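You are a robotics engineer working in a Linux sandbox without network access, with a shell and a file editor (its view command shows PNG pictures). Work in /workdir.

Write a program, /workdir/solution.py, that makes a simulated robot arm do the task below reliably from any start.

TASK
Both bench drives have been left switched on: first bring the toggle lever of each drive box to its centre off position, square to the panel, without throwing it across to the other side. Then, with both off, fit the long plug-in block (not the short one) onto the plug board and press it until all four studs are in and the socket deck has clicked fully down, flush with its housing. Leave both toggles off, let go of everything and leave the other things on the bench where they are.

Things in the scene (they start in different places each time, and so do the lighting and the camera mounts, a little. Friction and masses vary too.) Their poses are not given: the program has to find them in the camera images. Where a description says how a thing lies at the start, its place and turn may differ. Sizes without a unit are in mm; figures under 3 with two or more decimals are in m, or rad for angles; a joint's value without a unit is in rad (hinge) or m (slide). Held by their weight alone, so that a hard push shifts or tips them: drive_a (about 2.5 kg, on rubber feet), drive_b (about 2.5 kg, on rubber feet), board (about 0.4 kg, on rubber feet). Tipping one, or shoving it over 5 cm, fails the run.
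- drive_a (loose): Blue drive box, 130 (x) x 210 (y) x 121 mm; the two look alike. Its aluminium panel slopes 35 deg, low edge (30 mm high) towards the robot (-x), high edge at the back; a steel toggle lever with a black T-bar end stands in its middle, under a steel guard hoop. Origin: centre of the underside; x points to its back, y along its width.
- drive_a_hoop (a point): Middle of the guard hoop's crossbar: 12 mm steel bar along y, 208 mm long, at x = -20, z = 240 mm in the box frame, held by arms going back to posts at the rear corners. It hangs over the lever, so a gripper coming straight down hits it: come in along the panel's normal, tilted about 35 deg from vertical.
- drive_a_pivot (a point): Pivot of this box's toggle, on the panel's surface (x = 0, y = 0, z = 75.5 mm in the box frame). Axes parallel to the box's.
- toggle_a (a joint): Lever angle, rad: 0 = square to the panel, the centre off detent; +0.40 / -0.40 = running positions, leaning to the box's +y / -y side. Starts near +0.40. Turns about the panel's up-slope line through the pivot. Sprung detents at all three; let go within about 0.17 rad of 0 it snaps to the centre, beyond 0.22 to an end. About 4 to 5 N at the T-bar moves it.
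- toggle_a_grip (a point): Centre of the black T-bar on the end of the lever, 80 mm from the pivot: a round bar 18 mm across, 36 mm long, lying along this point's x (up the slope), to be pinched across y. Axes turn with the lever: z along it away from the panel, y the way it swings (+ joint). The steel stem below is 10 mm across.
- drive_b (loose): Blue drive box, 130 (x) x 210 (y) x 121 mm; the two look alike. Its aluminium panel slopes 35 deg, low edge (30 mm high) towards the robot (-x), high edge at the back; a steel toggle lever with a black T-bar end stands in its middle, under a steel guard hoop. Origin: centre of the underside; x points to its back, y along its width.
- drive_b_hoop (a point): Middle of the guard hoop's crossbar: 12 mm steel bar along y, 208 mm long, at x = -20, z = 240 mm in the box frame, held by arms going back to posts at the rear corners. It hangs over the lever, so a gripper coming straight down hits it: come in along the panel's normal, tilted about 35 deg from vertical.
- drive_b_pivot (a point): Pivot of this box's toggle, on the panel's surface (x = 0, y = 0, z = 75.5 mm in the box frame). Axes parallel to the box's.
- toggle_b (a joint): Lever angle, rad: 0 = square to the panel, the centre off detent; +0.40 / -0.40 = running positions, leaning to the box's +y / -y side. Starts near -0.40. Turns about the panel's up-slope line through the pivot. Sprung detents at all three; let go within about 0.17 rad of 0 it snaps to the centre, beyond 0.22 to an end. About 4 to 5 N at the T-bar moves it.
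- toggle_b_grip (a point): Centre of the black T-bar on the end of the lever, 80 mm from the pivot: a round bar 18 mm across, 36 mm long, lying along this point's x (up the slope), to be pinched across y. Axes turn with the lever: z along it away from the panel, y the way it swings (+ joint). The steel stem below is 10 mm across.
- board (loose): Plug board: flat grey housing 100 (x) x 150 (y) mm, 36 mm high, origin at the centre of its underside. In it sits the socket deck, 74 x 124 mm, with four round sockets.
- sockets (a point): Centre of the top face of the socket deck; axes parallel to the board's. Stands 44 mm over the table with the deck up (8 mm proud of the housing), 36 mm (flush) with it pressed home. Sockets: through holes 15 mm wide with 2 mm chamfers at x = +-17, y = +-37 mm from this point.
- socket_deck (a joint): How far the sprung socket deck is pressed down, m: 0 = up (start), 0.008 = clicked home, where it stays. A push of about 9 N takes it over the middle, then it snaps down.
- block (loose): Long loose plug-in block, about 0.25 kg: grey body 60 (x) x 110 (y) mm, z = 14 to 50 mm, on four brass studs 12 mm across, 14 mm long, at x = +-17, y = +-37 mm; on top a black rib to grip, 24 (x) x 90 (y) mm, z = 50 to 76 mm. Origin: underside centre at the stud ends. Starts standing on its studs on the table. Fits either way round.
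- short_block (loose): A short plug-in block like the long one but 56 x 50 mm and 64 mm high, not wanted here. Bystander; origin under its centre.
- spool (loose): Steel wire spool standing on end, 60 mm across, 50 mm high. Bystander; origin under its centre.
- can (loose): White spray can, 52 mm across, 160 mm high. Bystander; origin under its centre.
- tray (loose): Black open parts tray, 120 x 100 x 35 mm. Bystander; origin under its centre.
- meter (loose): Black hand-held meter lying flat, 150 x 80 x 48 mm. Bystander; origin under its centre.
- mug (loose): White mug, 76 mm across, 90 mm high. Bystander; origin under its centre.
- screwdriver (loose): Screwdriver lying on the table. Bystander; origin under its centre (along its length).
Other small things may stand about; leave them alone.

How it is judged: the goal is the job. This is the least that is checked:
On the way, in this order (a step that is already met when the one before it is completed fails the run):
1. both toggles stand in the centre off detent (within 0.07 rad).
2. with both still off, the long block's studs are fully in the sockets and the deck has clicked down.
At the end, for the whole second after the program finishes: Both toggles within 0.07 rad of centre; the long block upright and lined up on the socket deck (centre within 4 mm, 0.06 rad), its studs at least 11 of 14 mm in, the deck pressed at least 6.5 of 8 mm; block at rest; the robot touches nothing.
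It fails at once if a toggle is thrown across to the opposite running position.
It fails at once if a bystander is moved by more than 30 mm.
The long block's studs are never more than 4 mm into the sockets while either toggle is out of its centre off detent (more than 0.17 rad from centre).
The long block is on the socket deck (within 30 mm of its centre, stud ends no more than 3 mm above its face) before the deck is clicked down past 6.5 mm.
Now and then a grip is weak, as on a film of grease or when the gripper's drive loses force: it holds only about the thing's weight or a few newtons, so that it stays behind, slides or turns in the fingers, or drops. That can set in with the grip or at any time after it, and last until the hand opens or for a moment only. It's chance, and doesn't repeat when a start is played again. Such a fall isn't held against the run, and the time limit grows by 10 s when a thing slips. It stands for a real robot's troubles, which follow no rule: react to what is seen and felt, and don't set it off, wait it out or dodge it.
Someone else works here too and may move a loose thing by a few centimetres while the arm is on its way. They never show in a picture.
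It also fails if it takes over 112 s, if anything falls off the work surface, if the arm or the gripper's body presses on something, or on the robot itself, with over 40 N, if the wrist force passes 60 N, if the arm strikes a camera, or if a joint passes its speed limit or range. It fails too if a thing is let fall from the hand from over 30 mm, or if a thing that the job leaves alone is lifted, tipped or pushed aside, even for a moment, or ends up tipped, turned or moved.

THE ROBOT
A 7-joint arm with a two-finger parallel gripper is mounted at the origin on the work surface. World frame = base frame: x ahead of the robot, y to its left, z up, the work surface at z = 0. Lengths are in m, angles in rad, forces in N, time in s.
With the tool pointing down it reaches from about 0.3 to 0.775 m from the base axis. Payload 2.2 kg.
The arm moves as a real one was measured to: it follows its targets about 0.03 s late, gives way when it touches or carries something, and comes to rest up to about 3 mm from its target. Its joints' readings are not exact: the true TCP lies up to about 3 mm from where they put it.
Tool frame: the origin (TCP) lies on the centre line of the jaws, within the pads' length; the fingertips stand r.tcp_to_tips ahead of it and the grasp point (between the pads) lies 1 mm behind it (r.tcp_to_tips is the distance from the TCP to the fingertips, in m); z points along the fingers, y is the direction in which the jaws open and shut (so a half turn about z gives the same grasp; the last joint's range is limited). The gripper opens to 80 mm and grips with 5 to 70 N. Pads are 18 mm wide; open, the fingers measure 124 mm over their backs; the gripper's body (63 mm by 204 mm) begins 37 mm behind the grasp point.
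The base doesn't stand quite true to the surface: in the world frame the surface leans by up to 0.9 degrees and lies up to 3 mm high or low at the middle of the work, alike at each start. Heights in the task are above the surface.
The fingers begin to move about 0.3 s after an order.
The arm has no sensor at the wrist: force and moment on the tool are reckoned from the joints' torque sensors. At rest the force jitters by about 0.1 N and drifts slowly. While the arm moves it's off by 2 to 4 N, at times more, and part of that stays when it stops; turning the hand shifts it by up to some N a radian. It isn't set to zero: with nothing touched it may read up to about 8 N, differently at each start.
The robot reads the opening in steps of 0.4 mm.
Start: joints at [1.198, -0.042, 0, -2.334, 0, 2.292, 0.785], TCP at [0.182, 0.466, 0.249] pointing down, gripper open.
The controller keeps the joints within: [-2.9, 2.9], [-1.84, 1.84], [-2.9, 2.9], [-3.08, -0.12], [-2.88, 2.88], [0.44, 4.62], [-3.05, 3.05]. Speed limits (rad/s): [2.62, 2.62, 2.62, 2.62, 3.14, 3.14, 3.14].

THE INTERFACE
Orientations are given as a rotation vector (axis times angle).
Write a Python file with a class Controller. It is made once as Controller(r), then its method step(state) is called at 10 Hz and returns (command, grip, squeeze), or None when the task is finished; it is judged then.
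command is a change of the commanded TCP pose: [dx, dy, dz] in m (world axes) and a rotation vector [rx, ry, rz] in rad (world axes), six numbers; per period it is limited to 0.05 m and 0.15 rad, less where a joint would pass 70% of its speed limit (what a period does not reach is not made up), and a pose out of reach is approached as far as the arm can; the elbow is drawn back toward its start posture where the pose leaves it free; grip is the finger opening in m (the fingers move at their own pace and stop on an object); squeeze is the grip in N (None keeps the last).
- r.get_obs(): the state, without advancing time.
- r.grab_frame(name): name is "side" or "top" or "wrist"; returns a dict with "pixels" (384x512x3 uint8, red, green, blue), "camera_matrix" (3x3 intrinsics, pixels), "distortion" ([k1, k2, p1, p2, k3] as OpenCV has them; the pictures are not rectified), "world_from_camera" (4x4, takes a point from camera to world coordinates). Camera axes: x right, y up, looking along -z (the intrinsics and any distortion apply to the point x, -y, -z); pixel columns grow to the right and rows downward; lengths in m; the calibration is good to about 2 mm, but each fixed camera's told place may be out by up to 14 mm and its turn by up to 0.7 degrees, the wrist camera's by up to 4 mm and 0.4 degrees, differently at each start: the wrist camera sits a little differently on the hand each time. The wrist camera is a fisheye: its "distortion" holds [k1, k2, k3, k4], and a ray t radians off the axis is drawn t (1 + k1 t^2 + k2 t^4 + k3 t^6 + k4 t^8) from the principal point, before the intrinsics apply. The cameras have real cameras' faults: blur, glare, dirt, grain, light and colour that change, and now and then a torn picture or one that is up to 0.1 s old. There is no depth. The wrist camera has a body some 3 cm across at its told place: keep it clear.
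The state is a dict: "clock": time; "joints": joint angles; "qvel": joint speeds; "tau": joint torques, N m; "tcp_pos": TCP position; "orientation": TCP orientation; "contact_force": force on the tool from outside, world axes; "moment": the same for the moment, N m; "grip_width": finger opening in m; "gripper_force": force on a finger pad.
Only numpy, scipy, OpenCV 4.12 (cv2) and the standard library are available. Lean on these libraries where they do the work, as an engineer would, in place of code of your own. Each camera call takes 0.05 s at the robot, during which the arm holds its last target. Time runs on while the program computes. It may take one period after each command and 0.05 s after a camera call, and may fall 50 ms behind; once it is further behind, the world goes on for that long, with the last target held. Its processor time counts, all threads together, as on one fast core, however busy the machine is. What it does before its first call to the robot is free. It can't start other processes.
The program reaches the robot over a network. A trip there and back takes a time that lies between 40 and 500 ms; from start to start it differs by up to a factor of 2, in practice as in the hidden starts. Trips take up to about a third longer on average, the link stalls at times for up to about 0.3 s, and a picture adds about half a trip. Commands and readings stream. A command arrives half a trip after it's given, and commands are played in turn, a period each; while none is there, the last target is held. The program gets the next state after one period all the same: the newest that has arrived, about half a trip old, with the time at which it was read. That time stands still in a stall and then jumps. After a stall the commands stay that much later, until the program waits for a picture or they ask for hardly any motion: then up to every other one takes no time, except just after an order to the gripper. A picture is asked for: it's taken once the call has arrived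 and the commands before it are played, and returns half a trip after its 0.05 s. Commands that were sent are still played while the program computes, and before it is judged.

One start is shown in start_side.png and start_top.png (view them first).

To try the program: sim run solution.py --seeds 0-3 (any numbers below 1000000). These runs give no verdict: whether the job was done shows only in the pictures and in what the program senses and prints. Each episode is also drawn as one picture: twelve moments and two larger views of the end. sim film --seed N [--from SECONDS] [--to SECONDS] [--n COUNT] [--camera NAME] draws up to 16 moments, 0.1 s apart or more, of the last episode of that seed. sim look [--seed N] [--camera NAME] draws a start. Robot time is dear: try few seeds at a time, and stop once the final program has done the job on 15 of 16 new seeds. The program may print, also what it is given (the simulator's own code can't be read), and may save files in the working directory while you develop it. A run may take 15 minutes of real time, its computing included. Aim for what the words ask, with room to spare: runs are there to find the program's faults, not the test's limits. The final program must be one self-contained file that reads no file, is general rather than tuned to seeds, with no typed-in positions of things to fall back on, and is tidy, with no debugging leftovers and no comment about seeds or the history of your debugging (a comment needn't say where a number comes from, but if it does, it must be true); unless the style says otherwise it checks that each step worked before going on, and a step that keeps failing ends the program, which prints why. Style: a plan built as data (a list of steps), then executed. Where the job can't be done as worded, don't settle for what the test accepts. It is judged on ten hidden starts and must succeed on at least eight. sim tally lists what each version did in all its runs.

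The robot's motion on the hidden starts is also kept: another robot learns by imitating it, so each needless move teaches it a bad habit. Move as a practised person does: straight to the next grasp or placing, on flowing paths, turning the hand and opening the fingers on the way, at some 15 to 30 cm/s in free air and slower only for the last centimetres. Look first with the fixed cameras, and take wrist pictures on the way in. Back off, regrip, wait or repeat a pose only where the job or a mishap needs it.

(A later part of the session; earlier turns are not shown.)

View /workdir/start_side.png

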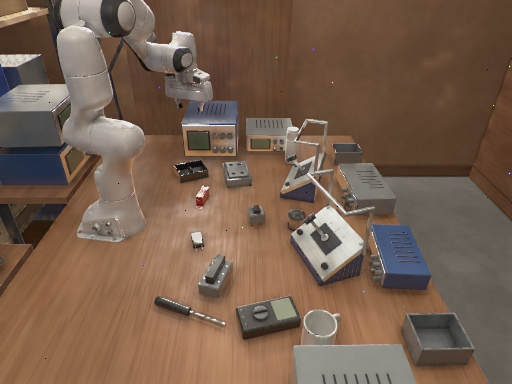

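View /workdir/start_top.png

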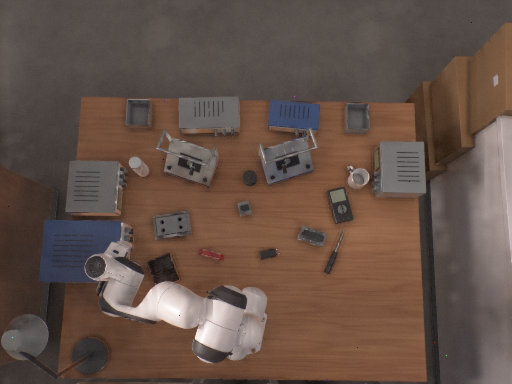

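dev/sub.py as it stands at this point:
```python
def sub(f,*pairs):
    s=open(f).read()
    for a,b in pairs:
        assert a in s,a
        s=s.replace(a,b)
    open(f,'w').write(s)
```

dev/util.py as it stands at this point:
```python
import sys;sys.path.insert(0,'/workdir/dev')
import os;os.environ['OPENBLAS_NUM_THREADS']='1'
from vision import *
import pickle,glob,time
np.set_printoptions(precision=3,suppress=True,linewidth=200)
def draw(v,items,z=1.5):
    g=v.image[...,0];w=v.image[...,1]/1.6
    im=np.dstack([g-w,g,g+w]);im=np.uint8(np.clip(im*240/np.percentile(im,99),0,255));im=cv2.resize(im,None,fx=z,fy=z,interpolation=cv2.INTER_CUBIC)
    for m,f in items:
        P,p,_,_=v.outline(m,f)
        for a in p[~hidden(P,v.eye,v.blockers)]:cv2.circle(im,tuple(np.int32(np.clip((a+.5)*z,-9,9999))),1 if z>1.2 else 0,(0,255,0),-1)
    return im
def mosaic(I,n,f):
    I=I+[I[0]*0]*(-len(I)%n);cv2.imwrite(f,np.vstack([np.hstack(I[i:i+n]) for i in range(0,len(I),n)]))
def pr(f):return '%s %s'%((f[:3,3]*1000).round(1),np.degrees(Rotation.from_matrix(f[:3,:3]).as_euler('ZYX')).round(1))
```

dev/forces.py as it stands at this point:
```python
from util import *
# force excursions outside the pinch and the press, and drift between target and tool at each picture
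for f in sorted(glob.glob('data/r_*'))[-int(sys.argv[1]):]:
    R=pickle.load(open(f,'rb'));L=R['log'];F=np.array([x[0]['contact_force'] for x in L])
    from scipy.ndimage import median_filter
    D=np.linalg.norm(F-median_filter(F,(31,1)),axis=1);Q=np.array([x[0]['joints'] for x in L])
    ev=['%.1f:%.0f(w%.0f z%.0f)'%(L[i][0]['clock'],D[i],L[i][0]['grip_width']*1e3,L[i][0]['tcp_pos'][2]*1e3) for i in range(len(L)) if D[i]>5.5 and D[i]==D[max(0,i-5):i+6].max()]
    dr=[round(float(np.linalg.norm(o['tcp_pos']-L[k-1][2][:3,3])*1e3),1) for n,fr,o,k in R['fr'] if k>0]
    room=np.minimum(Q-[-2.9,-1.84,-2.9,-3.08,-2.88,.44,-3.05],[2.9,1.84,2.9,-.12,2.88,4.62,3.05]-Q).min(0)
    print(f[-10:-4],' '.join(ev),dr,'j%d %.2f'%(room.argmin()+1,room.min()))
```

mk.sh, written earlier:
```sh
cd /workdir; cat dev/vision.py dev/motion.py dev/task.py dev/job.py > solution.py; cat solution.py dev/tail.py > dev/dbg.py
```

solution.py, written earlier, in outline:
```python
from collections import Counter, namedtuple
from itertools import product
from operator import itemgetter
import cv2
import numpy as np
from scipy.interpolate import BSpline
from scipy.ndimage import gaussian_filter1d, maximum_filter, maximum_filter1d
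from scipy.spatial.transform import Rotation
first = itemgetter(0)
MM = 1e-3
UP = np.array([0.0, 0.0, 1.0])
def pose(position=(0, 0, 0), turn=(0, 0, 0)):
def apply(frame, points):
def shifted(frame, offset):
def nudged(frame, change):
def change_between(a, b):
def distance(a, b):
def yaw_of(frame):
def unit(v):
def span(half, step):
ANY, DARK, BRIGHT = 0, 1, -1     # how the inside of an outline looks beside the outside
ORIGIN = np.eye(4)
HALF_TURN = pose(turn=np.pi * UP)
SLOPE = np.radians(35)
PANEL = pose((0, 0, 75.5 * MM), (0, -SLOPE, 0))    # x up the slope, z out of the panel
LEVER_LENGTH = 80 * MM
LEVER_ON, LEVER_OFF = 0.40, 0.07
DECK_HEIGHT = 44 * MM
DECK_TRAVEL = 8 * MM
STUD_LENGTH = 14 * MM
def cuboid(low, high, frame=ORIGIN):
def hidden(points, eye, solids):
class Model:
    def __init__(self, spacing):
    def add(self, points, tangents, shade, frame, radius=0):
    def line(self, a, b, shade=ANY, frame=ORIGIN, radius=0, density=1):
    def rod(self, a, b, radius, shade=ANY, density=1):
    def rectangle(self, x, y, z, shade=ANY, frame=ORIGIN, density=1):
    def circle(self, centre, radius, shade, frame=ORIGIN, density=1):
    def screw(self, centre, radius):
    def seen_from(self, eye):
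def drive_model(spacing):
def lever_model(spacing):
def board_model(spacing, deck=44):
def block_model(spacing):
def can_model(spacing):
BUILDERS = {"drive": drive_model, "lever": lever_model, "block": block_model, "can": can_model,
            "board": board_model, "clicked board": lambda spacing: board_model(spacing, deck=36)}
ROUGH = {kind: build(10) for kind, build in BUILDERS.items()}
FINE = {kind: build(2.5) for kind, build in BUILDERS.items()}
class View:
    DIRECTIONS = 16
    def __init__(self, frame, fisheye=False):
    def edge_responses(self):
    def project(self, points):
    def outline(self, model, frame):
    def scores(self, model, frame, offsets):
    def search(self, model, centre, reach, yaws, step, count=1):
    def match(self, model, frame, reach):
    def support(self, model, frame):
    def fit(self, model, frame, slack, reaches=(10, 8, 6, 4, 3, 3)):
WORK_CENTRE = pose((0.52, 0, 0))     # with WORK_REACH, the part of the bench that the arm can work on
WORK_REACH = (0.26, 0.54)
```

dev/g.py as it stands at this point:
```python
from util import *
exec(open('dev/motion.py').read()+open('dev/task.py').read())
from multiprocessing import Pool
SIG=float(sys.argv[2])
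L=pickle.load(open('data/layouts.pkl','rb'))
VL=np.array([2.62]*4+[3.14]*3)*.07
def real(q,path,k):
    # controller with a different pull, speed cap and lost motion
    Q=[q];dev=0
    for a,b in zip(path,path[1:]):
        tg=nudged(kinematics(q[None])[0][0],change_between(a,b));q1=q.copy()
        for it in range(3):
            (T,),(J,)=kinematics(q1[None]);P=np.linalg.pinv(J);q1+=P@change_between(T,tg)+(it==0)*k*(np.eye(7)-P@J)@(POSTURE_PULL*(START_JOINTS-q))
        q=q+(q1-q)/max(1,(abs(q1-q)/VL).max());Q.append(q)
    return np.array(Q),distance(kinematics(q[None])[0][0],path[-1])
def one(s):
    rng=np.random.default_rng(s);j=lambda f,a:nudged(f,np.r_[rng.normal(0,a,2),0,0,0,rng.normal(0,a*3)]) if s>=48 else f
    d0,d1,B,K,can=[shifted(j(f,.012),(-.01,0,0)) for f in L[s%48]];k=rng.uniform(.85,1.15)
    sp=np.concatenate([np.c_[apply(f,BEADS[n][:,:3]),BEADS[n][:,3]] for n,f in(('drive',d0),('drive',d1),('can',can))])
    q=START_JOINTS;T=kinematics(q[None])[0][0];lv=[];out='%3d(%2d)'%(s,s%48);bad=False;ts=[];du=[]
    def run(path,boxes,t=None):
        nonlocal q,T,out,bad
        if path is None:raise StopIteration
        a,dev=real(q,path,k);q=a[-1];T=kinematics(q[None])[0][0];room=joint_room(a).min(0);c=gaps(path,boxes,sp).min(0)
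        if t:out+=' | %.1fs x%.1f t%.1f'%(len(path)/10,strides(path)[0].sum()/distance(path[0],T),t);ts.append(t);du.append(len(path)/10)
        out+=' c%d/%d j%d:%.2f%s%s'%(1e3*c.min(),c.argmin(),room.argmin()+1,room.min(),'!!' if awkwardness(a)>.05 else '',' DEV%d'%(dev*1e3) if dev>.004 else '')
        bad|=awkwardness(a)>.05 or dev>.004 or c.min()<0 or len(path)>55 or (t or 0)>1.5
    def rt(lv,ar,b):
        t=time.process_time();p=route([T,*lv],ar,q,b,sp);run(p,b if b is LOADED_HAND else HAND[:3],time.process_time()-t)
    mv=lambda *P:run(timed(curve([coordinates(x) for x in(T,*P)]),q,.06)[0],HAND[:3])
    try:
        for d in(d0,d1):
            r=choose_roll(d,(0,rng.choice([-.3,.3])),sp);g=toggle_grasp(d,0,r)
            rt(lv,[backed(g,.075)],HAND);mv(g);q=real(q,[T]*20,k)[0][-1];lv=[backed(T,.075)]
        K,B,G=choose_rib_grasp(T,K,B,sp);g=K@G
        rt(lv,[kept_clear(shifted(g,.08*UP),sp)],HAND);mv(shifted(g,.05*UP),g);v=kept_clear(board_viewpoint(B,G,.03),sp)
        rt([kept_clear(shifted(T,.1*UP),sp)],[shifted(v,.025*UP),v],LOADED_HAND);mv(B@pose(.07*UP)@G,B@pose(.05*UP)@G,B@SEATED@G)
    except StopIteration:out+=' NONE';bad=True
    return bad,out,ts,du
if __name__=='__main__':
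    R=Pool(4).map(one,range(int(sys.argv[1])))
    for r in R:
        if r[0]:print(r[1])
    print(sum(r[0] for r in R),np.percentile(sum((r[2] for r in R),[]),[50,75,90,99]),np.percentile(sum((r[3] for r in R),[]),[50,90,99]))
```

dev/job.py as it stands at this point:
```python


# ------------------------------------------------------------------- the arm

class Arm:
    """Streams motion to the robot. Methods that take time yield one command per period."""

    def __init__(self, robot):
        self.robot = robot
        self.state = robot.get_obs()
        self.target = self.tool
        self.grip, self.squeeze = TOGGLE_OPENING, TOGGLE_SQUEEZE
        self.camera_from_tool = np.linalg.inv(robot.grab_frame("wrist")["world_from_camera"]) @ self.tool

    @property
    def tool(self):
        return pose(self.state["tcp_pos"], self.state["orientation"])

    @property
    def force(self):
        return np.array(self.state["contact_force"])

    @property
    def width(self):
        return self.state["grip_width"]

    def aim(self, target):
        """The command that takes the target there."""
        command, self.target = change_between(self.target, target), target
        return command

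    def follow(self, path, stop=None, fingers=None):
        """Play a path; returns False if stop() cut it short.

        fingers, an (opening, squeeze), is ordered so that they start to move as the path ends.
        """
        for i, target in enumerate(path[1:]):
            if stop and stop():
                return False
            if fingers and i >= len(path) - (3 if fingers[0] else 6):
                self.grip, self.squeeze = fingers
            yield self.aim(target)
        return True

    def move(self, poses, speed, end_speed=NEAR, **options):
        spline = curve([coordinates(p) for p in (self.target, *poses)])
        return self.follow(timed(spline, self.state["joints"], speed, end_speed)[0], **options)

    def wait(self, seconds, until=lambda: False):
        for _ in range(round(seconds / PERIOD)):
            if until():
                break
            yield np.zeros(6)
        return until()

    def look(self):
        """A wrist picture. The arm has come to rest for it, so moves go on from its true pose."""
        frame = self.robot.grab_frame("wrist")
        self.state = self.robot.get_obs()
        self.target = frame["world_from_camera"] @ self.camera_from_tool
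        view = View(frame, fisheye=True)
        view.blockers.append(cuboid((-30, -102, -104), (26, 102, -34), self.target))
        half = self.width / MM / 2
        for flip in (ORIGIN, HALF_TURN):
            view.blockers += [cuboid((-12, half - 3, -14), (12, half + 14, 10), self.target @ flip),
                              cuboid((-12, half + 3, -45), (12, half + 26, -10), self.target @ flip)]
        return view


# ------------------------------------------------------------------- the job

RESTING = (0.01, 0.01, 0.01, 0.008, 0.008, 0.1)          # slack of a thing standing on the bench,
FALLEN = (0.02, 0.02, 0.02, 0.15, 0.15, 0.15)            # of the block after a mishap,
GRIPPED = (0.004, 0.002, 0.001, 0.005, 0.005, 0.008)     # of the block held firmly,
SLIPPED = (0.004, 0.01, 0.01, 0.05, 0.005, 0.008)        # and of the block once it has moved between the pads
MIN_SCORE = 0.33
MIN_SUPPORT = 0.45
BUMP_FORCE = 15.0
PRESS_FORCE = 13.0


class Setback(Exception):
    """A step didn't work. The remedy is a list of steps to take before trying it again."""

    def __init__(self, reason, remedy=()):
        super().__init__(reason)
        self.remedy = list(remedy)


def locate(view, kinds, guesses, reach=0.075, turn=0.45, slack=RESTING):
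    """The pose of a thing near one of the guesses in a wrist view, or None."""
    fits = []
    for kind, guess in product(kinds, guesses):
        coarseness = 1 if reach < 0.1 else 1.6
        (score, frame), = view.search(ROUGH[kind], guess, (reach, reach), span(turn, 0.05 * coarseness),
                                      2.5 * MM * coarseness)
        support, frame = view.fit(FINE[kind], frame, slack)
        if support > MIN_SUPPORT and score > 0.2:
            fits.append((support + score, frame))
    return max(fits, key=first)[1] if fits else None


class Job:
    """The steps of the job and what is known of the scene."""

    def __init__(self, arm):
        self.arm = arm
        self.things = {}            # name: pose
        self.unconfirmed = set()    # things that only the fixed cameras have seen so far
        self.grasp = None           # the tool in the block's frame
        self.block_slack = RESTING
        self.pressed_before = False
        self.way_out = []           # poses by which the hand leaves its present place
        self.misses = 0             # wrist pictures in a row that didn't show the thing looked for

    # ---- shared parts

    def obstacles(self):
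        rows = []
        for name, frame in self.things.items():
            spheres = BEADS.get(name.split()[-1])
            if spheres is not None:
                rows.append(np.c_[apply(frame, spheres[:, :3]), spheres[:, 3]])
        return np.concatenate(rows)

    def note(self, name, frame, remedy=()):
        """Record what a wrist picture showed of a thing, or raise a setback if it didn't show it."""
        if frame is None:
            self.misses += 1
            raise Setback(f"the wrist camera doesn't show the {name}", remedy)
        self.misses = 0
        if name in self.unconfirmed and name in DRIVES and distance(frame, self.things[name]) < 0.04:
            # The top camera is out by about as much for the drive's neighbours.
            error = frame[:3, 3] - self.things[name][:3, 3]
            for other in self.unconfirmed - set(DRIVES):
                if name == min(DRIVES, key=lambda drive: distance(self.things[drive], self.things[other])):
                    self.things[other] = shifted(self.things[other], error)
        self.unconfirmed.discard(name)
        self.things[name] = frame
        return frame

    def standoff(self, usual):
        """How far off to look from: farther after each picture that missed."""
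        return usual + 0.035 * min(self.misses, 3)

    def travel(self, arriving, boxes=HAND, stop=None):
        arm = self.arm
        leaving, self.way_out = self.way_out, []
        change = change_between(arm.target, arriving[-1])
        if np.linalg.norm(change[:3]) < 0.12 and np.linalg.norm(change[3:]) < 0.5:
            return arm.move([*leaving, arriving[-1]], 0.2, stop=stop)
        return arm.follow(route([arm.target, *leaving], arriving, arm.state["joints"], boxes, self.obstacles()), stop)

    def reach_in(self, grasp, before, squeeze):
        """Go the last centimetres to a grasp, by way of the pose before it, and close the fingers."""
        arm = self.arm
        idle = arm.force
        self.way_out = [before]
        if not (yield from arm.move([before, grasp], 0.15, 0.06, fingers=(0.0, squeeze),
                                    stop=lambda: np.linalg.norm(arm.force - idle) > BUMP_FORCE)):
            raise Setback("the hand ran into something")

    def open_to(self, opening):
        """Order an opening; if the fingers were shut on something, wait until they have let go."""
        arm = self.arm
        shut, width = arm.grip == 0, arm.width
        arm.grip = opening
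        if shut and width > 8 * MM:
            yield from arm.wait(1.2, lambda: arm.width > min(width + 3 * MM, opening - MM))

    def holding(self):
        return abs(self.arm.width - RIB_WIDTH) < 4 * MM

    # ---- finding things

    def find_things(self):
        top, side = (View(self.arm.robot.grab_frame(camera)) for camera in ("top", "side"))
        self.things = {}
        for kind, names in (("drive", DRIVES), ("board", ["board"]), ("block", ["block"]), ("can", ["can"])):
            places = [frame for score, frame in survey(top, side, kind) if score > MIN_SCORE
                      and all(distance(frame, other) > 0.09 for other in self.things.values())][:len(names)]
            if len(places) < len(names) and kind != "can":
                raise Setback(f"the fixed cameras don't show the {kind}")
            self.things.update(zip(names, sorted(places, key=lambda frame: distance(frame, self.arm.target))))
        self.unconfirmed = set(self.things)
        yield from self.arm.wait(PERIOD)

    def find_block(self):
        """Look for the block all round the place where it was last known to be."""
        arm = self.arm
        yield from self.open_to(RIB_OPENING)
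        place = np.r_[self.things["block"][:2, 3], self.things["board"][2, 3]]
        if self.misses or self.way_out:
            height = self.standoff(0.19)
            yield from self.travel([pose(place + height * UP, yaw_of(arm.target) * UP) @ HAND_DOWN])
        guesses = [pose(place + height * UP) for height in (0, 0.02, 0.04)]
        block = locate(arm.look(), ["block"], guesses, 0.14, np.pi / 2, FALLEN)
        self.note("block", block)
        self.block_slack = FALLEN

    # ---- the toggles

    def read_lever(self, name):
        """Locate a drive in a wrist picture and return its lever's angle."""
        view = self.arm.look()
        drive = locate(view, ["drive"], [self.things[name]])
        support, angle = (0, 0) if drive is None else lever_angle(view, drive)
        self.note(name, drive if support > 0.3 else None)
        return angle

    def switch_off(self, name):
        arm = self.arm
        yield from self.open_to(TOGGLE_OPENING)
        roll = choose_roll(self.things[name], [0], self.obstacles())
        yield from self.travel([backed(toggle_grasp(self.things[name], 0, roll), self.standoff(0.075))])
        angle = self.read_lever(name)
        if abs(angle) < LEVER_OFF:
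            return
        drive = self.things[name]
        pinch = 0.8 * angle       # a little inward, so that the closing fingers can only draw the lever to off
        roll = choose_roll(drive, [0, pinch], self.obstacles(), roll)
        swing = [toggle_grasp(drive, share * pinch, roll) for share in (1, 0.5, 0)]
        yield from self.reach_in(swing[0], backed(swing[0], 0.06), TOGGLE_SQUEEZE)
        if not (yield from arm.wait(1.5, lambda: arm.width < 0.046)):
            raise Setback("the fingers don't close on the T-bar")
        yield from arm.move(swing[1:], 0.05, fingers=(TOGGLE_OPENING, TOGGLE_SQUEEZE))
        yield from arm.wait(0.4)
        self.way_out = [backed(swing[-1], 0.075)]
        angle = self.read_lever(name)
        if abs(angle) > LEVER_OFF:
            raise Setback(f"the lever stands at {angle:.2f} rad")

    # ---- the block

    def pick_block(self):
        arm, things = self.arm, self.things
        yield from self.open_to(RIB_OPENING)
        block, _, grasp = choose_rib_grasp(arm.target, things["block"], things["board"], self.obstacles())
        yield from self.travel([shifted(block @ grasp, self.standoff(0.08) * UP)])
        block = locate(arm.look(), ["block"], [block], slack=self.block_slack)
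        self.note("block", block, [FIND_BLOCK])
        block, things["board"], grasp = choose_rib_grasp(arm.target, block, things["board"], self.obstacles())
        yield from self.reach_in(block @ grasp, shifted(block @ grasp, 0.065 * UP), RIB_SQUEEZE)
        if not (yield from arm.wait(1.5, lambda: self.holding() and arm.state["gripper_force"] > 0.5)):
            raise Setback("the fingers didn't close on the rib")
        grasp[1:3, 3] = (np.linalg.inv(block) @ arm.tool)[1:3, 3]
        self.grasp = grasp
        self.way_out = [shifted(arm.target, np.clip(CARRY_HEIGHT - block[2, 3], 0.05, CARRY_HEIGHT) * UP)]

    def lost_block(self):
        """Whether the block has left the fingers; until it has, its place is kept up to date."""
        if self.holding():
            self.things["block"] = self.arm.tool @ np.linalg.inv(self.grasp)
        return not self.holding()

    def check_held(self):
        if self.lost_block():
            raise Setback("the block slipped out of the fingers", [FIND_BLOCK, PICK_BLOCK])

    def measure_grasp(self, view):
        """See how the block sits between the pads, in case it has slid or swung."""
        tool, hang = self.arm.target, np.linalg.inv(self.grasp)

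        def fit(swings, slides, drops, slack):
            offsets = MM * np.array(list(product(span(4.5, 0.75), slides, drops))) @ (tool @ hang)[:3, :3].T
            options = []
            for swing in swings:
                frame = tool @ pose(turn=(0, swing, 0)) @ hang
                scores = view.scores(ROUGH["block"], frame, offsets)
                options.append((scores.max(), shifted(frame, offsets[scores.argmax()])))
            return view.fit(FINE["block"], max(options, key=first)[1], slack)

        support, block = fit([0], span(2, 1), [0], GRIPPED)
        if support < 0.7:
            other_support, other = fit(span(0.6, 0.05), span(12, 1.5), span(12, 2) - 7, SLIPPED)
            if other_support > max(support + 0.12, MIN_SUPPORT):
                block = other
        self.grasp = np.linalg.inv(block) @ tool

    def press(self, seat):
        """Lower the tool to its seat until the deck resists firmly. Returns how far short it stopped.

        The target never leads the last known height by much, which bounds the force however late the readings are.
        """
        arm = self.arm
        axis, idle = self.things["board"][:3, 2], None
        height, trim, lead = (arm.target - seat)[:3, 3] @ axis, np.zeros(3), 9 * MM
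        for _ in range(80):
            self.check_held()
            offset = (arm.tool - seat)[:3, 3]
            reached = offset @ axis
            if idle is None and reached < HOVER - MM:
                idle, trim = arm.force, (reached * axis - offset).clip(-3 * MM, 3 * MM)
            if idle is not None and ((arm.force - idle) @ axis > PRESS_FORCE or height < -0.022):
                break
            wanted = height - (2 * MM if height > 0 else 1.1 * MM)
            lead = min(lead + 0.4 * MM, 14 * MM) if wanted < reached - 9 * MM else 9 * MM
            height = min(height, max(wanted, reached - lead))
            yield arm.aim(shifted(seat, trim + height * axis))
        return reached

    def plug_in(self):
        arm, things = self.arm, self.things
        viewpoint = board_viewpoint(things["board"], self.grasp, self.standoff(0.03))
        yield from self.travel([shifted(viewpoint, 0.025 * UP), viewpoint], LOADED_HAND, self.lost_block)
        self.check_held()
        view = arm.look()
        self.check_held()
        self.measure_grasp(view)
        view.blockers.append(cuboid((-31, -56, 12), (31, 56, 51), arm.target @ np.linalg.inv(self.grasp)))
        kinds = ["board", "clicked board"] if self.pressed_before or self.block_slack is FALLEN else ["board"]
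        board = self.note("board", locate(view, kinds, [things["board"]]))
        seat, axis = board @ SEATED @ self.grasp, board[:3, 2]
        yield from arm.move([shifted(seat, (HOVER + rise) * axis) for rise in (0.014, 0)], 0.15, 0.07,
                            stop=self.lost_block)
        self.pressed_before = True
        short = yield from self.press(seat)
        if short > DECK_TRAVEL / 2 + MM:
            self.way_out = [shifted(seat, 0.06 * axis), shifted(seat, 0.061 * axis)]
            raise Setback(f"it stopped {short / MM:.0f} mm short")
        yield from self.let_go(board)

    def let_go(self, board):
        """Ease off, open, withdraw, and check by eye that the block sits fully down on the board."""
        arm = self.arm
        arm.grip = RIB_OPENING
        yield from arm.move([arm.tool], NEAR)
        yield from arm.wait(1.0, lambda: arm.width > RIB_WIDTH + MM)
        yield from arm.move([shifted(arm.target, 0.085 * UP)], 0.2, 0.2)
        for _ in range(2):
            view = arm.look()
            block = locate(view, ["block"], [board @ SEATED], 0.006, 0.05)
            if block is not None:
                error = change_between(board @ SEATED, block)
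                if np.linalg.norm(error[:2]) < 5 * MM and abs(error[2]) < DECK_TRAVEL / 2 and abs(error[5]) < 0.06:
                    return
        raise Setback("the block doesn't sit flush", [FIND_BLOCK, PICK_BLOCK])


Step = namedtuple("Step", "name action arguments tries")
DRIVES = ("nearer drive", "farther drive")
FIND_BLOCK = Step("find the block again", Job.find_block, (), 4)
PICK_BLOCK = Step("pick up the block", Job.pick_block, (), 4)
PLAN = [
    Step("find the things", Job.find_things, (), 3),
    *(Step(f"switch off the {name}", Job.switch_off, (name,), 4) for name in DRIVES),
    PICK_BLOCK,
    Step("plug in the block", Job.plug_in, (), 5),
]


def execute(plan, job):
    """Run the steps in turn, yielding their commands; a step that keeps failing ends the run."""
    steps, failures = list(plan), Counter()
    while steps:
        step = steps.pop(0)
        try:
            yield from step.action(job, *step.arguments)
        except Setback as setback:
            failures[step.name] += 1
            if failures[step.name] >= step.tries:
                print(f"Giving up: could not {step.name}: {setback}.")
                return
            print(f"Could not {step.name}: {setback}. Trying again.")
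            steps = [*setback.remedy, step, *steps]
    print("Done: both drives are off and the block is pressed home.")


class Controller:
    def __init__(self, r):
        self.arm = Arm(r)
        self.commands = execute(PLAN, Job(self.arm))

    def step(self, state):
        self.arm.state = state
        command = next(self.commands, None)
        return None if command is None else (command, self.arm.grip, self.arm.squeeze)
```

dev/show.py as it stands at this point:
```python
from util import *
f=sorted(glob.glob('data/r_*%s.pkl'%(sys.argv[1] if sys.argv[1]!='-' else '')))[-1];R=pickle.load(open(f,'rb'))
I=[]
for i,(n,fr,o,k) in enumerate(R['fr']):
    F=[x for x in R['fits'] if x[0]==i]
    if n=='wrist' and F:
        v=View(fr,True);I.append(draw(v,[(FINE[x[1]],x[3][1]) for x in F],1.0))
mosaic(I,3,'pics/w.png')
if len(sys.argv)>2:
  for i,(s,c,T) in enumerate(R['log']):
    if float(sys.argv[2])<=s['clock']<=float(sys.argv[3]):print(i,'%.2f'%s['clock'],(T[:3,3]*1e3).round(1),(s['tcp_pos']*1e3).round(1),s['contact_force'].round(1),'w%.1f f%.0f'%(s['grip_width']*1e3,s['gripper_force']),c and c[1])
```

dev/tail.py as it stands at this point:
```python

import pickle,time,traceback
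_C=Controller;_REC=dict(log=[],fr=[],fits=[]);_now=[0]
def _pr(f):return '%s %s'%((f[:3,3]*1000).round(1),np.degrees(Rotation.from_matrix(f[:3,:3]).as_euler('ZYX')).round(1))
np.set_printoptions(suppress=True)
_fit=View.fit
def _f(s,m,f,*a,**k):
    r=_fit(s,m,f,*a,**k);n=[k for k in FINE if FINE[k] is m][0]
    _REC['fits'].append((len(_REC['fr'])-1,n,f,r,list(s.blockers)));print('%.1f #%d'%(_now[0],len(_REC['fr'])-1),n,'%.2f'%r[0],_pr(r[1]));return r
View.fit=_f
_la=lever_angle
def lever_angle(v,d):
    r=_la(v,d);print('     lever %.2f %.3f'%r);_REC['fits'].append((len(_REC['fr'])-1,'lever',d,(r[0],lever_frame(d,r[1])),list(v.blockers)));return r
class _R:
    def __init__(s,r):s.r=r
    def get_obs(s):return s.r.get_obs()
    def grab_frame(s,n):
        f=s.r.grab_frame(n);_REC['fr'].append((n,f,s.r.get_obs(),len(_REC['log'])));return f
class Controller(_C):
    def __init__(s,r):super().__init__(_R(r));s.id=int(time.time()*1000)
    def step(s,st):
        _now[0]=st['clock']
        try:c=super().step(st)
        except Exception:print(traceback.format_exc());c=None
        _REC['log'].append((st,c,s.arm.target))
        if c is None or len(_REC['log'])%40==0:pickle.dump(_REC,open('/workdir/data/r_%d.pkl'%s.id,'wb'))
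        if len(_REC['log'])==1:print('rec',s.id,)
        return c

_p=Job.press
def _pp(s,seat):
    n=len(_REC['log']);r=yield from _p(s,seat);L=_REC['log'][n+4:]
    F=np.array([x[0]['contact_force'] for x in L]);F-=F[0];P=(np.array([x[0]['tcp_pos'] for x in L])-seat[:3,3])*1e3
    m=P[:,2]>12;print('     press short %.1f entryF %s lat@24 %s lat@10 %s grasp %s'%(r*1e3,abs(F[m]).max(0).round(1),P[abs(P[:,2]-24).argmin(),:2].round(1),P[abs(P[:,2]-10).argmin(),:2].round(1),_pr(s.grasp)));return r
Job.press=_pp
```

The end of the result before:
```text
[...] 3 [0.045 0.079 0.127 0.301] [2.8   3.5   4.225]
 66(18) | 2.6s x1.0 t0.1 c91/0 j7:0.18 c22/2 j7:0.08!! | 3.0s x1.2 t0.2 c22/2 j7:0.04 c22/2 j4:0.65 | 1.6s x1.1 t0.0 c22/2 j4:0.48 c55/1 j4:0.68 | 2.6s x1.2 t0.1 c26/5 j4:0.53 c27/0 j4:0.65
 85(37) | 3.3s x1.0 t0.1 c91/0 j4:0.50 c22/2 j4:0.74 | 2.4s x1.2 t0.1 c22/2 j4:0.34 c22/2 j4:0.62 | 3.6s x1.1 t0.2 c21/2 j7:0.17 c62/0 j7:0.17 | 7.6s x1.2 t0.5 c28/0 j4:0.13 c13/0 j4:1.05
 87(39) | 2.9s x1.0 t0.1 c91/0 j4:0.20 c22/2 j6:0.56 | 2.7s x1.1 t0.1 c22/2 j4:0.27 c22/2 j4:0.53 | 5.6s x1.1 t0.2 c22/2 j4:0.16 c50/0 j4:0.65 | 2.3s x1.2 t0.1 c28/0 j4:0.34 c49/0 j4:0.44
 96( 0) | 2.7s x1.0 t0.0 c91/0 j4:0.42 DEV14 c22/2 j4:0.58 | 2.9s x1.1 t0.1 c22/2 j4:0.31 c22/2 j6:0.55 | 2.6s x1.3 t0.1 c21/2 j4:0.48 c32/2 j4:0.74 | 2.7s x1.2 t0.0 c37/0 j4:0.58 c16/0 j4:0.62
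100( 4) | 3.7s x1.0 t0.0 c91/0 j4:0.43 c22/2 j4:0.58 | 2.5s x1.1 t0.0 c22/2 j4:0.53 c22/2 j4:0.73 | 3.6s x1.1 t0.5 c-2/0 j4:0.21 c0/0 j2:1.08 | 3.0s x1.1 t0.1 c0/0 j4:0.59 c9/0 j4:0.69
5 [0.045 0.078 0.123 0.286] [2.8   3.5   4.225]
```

```bash
cd /workdir; python3 - <<'E'
import sys;sys.path.insert(0,'dev')
from sub import sub
sub('dev/motion.py',("SIG /","0.04 /"))
sub('dev/g.py',("SIG=float(sys.argv[2])\n",""))
s=open('dev/job.py').read();a=s.index("    def travel");b=s.index("    def reach_in")
s=s[:a]+'''    def travel(self, goal, loaded=False):
        """Leave the present place and go to a pose in free air, from above if carrying the block."""
        arm, spheres = self.arm, self.obstacles()
        goal = kept_clear(goal, spheres)
        change = change_between(arm.target, goal)
        if np.linalg.norm(change[:3]) < 0.12 and np.linalg.norm(change[3:]) < 0.5:
            path = arm.path([*self.way_out, goal], 0.2)
        else:
            arriving, boxes = ([shifted(goal, 0.025 * UP), goal], LOADED_HAND) if loaded else ([goal], HAND)
            path = route([arm.target, *self.way_out], arriving, arm.state["joints"], boxes, spheres)
        if path is None:
            raise Setback("there is no free way there")
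        self.way_out = []

        def strayed():
            return np.linalg.norm(path[:, :3, 3] - arm.tool[:3, 3], axis=1).min() > 0.025

        if not (yield from arm.follow(path, lambda: strayed() or (loaded and self.lost_block()))):
            if loaded:
                self.check_held()
            yield from arm.wait(0.6)
            arm.target = arm.tool
            raise Setback("the arm left its path")

'''+s[b:]
open('dev/job.py','w').write(s)
sub('dev/job.py',('''    def move(self, poses, speed, end_speed=NEAR, **options):
        spline = curve([coordinates(p) for p in (self.target, *poses)])
        return self.follow(timed(spline, self.state["joints"], speed, end_speed)[0], **options)
''','''    def path(self, poses, speed, end_speed=NEAR):
        spline = curve([coordinates(p) for p in (self.target, *poses)])
        return timed(spline, self.state["joints"], speed, end_speed)[0]

    def move(self, poses, speed, end_speed=NEAR, **options):
        return self.follow(self.path(poses, speed, end_speed), **options)
'''),
("""        if self.misses or self.way_out:
            height = self.standoff(0.19)
            yield from self.travel([pose(place + height * UP, yaw_of(arm.target) * UP) @ HAND_DOWN])
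""","""        if self.misses or arm.target[2, 3] < 0.14:
            self.way_out = [shifted(arm.target, 0.05 * UP)]
            yield from self.travel(pose(place + self.standoff(0.17) * UP, yaw_of(arm.target) * UP) @ HAND_DOWN)
"""),
("self.travel([backed(toggle_grasp(self.things[name], 0, roll), self.standoff(0.075))])","self.travel(backed(toggle_grasp(self.things[name], 0, roll), self.standoff(0.075)))"),
("self.travel([shifted(block @ grasp, self.standoff(0.08) * UP)])","self.travel(shifted(block @ grasp, self.standoff(0.08) * UP))"),
('''        if not (yield from arm.wait(1.5, lambda: self.holding() and arm.state["gripper_force"] > 0.5)):
            raise Setback("the fingers didn't close on the rib")
''','''        if not (yield from arm.wait(1.4, lambda: self.holding() and arm.state["gripper_force"] > RIB_SQUEEZE / 2)):
            raise Setback("the fingers have no firm hold of the rib")
'''),
("        self.way_out = [shifted(arm.target, np.clip(CARRY_HEIGHT - block[2, 3], 0.05, CARRY_HEIGHT) * UP)]\n","        lift = np.clip(CARRY_HEIGHT - block[2, 3], 0.06, CARRY_HEIGHT)\n        self.way_out = [kept_clear(shifted(arm.target, lift * UP), self.obstacles())]\n"),
("""        viewpoint = board_viewpoint(things["board"], self.grasp, self.standoff(0.03))
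        yield from self.travel([shifted(viewpoint, 0.025 * UP), viewpoint], LOADED_HAND, self.lost_block)
        self.check_held()
""","""        yield from self.travel(board_viewpoint(things["board"], self.grasp, self.standoff(0.03)), loaded=True)
"""),
("        yield from arm.move([shifted(arm.target, 0.085 * UP)], 0.2, 0.2)\n","        away = kept_clear(shifted(arm.target, 0.08 * UP), self.obstacles())\n        yield from arm.move([shifted(arm.target, 0.04 * UP), away], 0.2, 0.2)\n"),
("        for _ in range(80):\n","        for _ in range(60):\n"),
("[shifted(seat, 0.06 * axis), shifted(seat, 0.061 * axis)]","[shifted(seat, rise * axis) for rise in (HOVER, 1.5 * HOVER)]"))
E
sh mk.sh; python3 dev/show.py 634459; python3 -c "
import cv2,numpy as np
a=cv2.imread('pics/w.png');cv2.imwrite('pics/w.png',cv2.resize(np.hstack([a[612:1024,800:1120],a[612:1024,1440:1760]]),None,fx=2.5,fy=2.5,interpolation=cv2.INTER_CUBIC))"
```

View /workdir/pics/w.png

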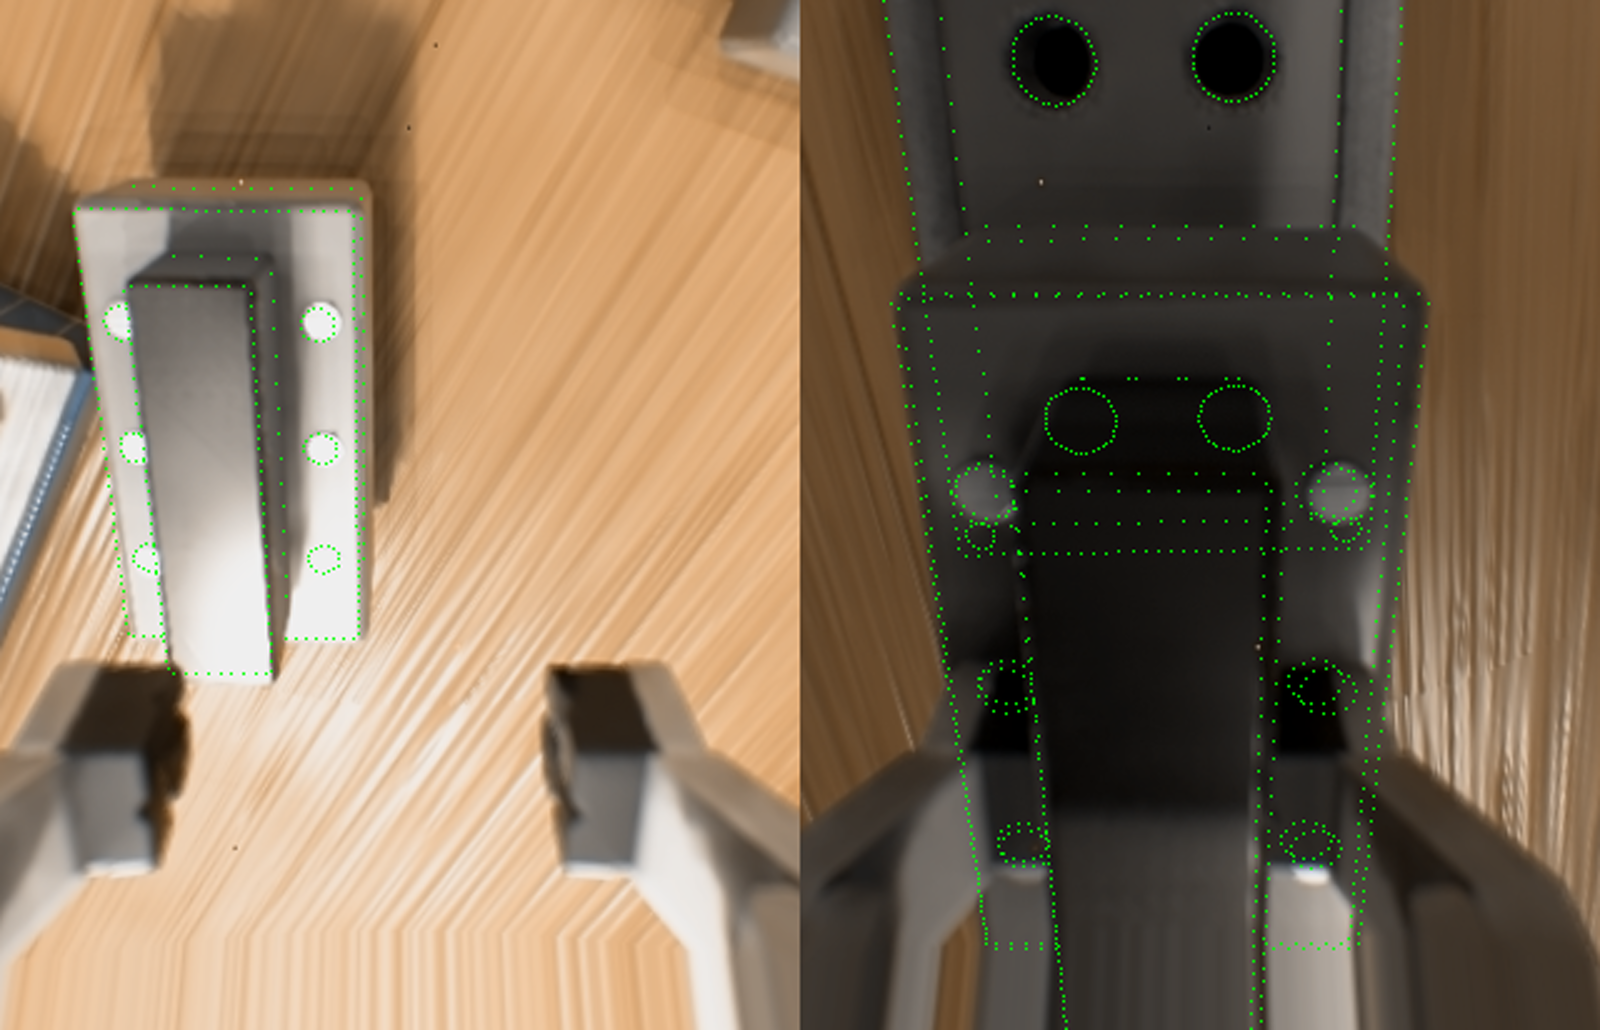

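```bash
cd /workdir; python3 - <<'E'
import sys;sys.path.insert(0,'dev')
from sub import sub
if 'sight = ' not in open('dev/job.py').read():
  sub('dev/job.py',("        support, frame = view.fit(FINE[kind], frame, slack)\n","""        sight = unit(apply(frame, 0.05 * UP) - view.eye)       # distance is what a picture tells least well
        support, frame = max((view.fit(FINE[kind], shifted(frame, way * sight), slack) for way in span(0.007, 0.007)),
                             key=first)
"""),("(0.004, 0.002, 0.001,","(0.004, 0.002, 0.002,"),("span(2, 1), [0], GRIPPED","span(2, 1), span(2, 1), GRIPPED"))
s=open('dev/tail.py').read()
if '_loc' not in s:
  s=s.replace("    _REC['fits'].append((len(_REC['fr'])-1,n,f,r,","    if a[0] in(RESTING,FALLEN):return r\n    _REC['fits'].append((len(_REC['fr'])-1,n,f,r,")+'''
_loc=locate
def locate(v,kinds,g,*a,**k):
    r=_loc(v,kinds,g,*a,**k);n=kinds[0];sp=0 if r is None else v.support(FINE[n],r)
    _REC['fits'].append((len(_REC['fr'])-1,n,g[0],(sp,g[0] if r is None else r),list(v.blockers)));print('%.1f #%d'%(_now[0],len(_REC['fr'])-1),n,'%.2f'%sp,r is not None and _pr(r));return r
'''
open('dev/tail.py','w').write(s)
E
sh mk.sh; cat > dev/m.py <<'E'
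from util import *
sys.path.insert(0,'.');import solution as S
for f in sorted(glob.glob('data/r_*'))[1:]:
    R=pickle.load(open(f,'rb'));o=f[-10:-4]
    for i,n,g,r,b in R['fits']:
        if (i,n) in((3,'drive'),(7,'block'),(8,'board'),(9,'block')):
            v=S.View(R['fr'][i][1],True);v.blockers=b;t=time.time();x=S.locate(v,[n],[g])
            o+=' | None' if x is None else ' | %s %.2f>%.2f %s %.2fs'%(n,r[0],v.support(S.FINE[n],x),((x-r[1])[:3,3]*1e3).round(1),time.time()-t)
    print(o)
E
python3 dev/m.py; sim run dev/dbg.py --seeds 21,35,37,39; python3 dev/forces.py 4
```

```text
411737 | drive 0.73>0.73 [-0. -0.  0.] 0.16s | block 0.86>0.86 [0. 0. 0.] 0.14s | board 0.77>0.77 [0. 0. 0.] 0.15s | block 0.61>0.55 [ -1.3 -26.7  -4.9] 0.14s
411916 | drive 0.67>0.67 [0. 0. 0.] 0.15s | block 0.78>0.78 [0.1 0.  0.2] 0.15s | board 0.71>0.72 [-0.   0.  -0.1] 0.16s | block 0.64>0.64 [0. 0. 0.] 0.20s
412233 | drive 0.73>0.73 [0. 0. 0.] 0.24s | block 0.77>0.77 [ 0.  -0.  -0.1] 0.16s | board 0.71>0.71 [0. 0. 0.] 0.15s | block 0.71>0.50 [-3.8 18.7  1.6] 0.16s
412283 | drive 0.77>0.77 [0. 0. 0.] 0.18s | block 0.85>0.85 [0. 0. 0.] 0.15s | board 0.69>0.70 [-0.   0.2  0. ] 0.17s | block 0.73>0.73 [ 0.  -0.1 -0.1] 0.15s
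631476 | drive 0.69>0.69 [0. 0. 0.] 0.16s | block 0.69>0.69 [ 0.   0.  -0.1] 0.14s | block 0.48>0.50 [-2.3  2.8 -1.8] 0.13s | None | None
634459 | drive 0.74>0.76 [ 2.4  0.2 -1.3] 0.25s | block 0.61>0.61 [ 0.   0.  -0.2] 0.20s | board 0.76>0.76 [0. 0. 0.] 0.20s | block 0.62>0.62 [ 0.   0.1 -0.2] 0.14s
635151 | drive 0.77>0.77 [0. 0. 0.] 0.17s | block 0.83>0.83 [0. 0. 0.] 0.16s | board 0.73>0.73 [-0. -0. -0.] 0.17s | block 0.72>0.49 [-3.1 19.7  1.8] 0.14s
635422 | drive 0.66>0.70 [ 0.8 -0.3 -0.7] 0.21s | block 0.73>0.73 [-0.  -0.1 -0.1] 0.15s | board 0.78>0.78 [-0.   0.  -0.1] 0.14s | block 0.59>0.61 [ 0.1 -0.1 -0.3] 0.13s
700993 | drive 0.73>0.73 [0. 0. 0.] 0.15s | block 0.80>0.81 [-0.1 -0.  -0.1] 0.15s | board 0.77>0.77 [-0. -0.  0.] 0.15s | block 0.77>0.79 [ 0.1 -0.1 -0.7] 0.13s
704231 | drive 0.74>0.74 [-0.  -0.1  0. ] 0.16s | block 0.87>0.87 [0.  0.  0.1] 0.14s | board 0.71>0.72 [ 0.1 -0.4 -0.2] 0.15s | block 0.70>0.72 [-0.  -0.5  0.7] 0.16s
seed 21: ran (35.04 s, 2.99 s of it while the program computed)
  peaks (forces smoothed over 0.04 s; joint_speed as a share of its limit): {'wrist_N': 20.05, 'joint_speed': 0.54}
  printed:
    rec 1799220488118
    6.7 #3 drive 0.69 [543.6 114.8  -0.9] [-35.   -0.4  -0.3]
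         lever 0.81 0.448
    10.4 #4 drive 0.65 [543.4 115.3  -1.5] [-34.2  -0.2  -0.2]
         lever 0.78 0.036
    13.7 #5 drive 0.70 [ 624.7 -164.     2.8] [ 4.7  0.7 -0.4]
         lever 0.71 -0.412
    17.7 #6 drive 0.68 [ 624.  -164.6    4.5] [ 4.2  0.7 -0.4]
         lever 0.59 0.000
    20.9 #7 block 0.74 [ 453.5 -262.7    4.4] [-10.9   0.   -0.1]
    26.4 #8 block 0.62 [394.  290.8  71.5] [10.   0.3  0.2]
    26.4 #8 block 0.63 [394.  290.6  71.9] [ 9.9  0.3 -0.1]
    26.4 #8 board 0.79 [387.7 337.3  -1.1] [10.4  0.1 -0. ]
         press short 0.6 entryF [1.3 1.2 0.6] lat@24 [-0.2  0.4] lat@10 [-0.4 -0.2] grasp [-1.1  0.6 61.8] [  90.1   -0.1 -179.9]
    32.9 #9 block 0.58 [389.1 337.9  21.8] [10.1 -0.2 -0. ]
    Done: both drives are off and the block is pressed home.
seed 35: ran (28.71 s, 6.08 s of it while the program computed)
  peaks (forces smoothed over 0.04 s; joint_speed as a share of its limit): {'wrist_N': 11.59, 'joint_speed': 0.58}; upsets: ['block was moved 22 mm at 4.8 s']
  printed:
    rec 1799220488059
    6.9 #3 drive 0.69 [566.5 121.6  -5.4] [-27.8   0.5  -0.4]
         lever 0.77 -0.388
    10.5 #4 drive 0.71 [565.4 121.2  -5.5] [-27.4   0.6  -0.5]
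         lever 0.44 0.024
    13.8 #5 drive 0.69 [ 588.8 -314.6    0.4] [-4.9  0.6  0. ]
         lever 0.70 0.412
    17.5 #6 drive 0.78 [ 588.2 -315.1    1.7] [-5.1  0.6 -0.1]
         lever 0.50 0.012
    22.4 #7 block 0.77 [485.7 265.2  -4.3] [-62.6   0.   -0.2]
    Could not plug in the block: there is no free way there. Trying again.
    Could not plug in the block: there is no free way there. Trying again.
    Could not plug in the block: there is no free way there. Trying again.
    Could not plug in the block: there is no free way there. Trying again.
    Giving up: could not plug in the block: there is no free way there.
seed 37: ran (35.18 s, 3.08 s of it while the program computed)
  peaks (forces smoothed over 0.04 s; joint_speed as a share of its limit): {'wrist_N': 19.22, 'joint_speed': 0.53}
  printed:
    rec 1799220492925
    6.0 #3 drive 0.67 [607.9 192.5  -5.6] [-25.6   0.4  -0.3]
         lever 0.77 -0.376
    9.9 #4 drive 0.69 [607.  192.8  -6.1] [-25.3   0.4  -0.6]
         lever 0.69 0.036
    13.1 #5 drive 0.71 [ 672.8 -153.    -1.9] [-2.4 -0.3 -0.2]
         lever 0.72 0.412
    17.0 #6 drive 0.70 [ 671.4 -153.8   -1.5] [-2.1 -0.1 -0.2]
         lever 0.60 0.024
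    21.3 #7 block 0.81 [407.2 272.7  -5.5] [-163.4   -0.1    0.1]
    26.4 #8 block 0.56 [ 482.8 -144.4   71.5] [-170.8   -0.4    0.3]
    26.4 #8 block 0.60 [ 482.9 -145.6   70.7] [-170.7   -0.4    2.2]
    26.4 #8 board 0.78 [ 489.9 -182.     1.9] [-169.3   -0.1    0.1]
         press short -1.4 entryF [1.1 0.8 1.8] lat@24 [ 0.1 -0.1] lat@10 [-0.2  0.2] grasp [-0.1  0.8 61.2] [  90.1    0.1 -179.9]
    33.1 #9 block 0.59 [ 490.8 -181.7   21. ] [-169.1    0.     0.2]
    Done: both drives are off and the block is pressed home.
seed 39: ran (35.7 s, 3.03 s of it while the program computed)
  peaks (forces smoothed over 0.04 s; joint_speed as a share of its limit): {'wrist_N': 24.34, 'joint_speed': 0.68}
  printed:
    rec 1799220492576
    6.1 #3 drive 0.64 [600.9 156.8  -3.5] [-31.9   0.2  -0. ]
         lever 0.70 -0.352
    9.8 #4 drive 0.62 [600.1 157.9  -3.4] [-32.4   0.4   0. ]
         lever 0.65 0.060
    13.3 #5 drive 0.73 [ 567.5 -251.9    3.2] [-2.3  1.   0. ]
         lever 0.74 0.448
    17.1 #6 drive 0.66 [ 566.5 -253.3    3.7] [-2.   1.   0.3]
         lever 0.66 0.036
    22.9 #7 block 0.87 [432.2 266.1  -2.2] [12.5  0.2 -0.1]
    27.6 #8 block 0.70 [ 407.6 -131.4   76.5] [-6.3  0.2 -0.3]
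    27.6 #8 board 0.82 [414.1 -88.2   1. ] [-7.7  0.  -0.1]
         press short 1.3 entryF [1.5 1.8 1. ] lat@24 [-0.   0.1] lat@10 [-0.5  0.1] grasp [-2.7 -1.2 61.3] [  90.1   -0.1 -180. ]
    33.5 #9 block 0.66 [415.5 -89.9  23.4] [-7.7 -0.  -0.3]
    Done: both drives are off and the block is pressed home.
seed 21 drawn, picture: /workdir/pics/film_18_21.png
seed 35 drawn, picture: /workdir/pics/film_18_35.png
seed 37 drawn, picture: /workdir/pics/film_18_37.png
seed 39 drawn, picture: /workdir/pics/film_18_39.png
4 run
488059 10.0:9(w18 z134) 16.9:10(w18 z139) [0.8, 1.0, 0.5, 0.9, 1.0] j4 0.14
488118 9.7:8(w18 z135) 17.2:9(w18 z142) 31.7:19(w24 z83) [0.7, 0.6, 0.5, 1.2, 0.3, 2.0, 2.4] j4 0.15
492576 9.4:10(w18 z135) 16.4:9(w18 z142) 32.4:24(w24 z85) [0.6, 0.7, 1.2, 1.2, 0.5, 1.5, 1.5] j4 0.15
492925 8.7:6(w21 z131) 9.5:10(w18 z134) 16.6:14(w18 z136) 24.3:7(w24 z58) 31.9:17(w24 z83) [0.6, 1.1, 1.3, 2.3, 1.0, 2.2, 2.4] j4 0.22
```

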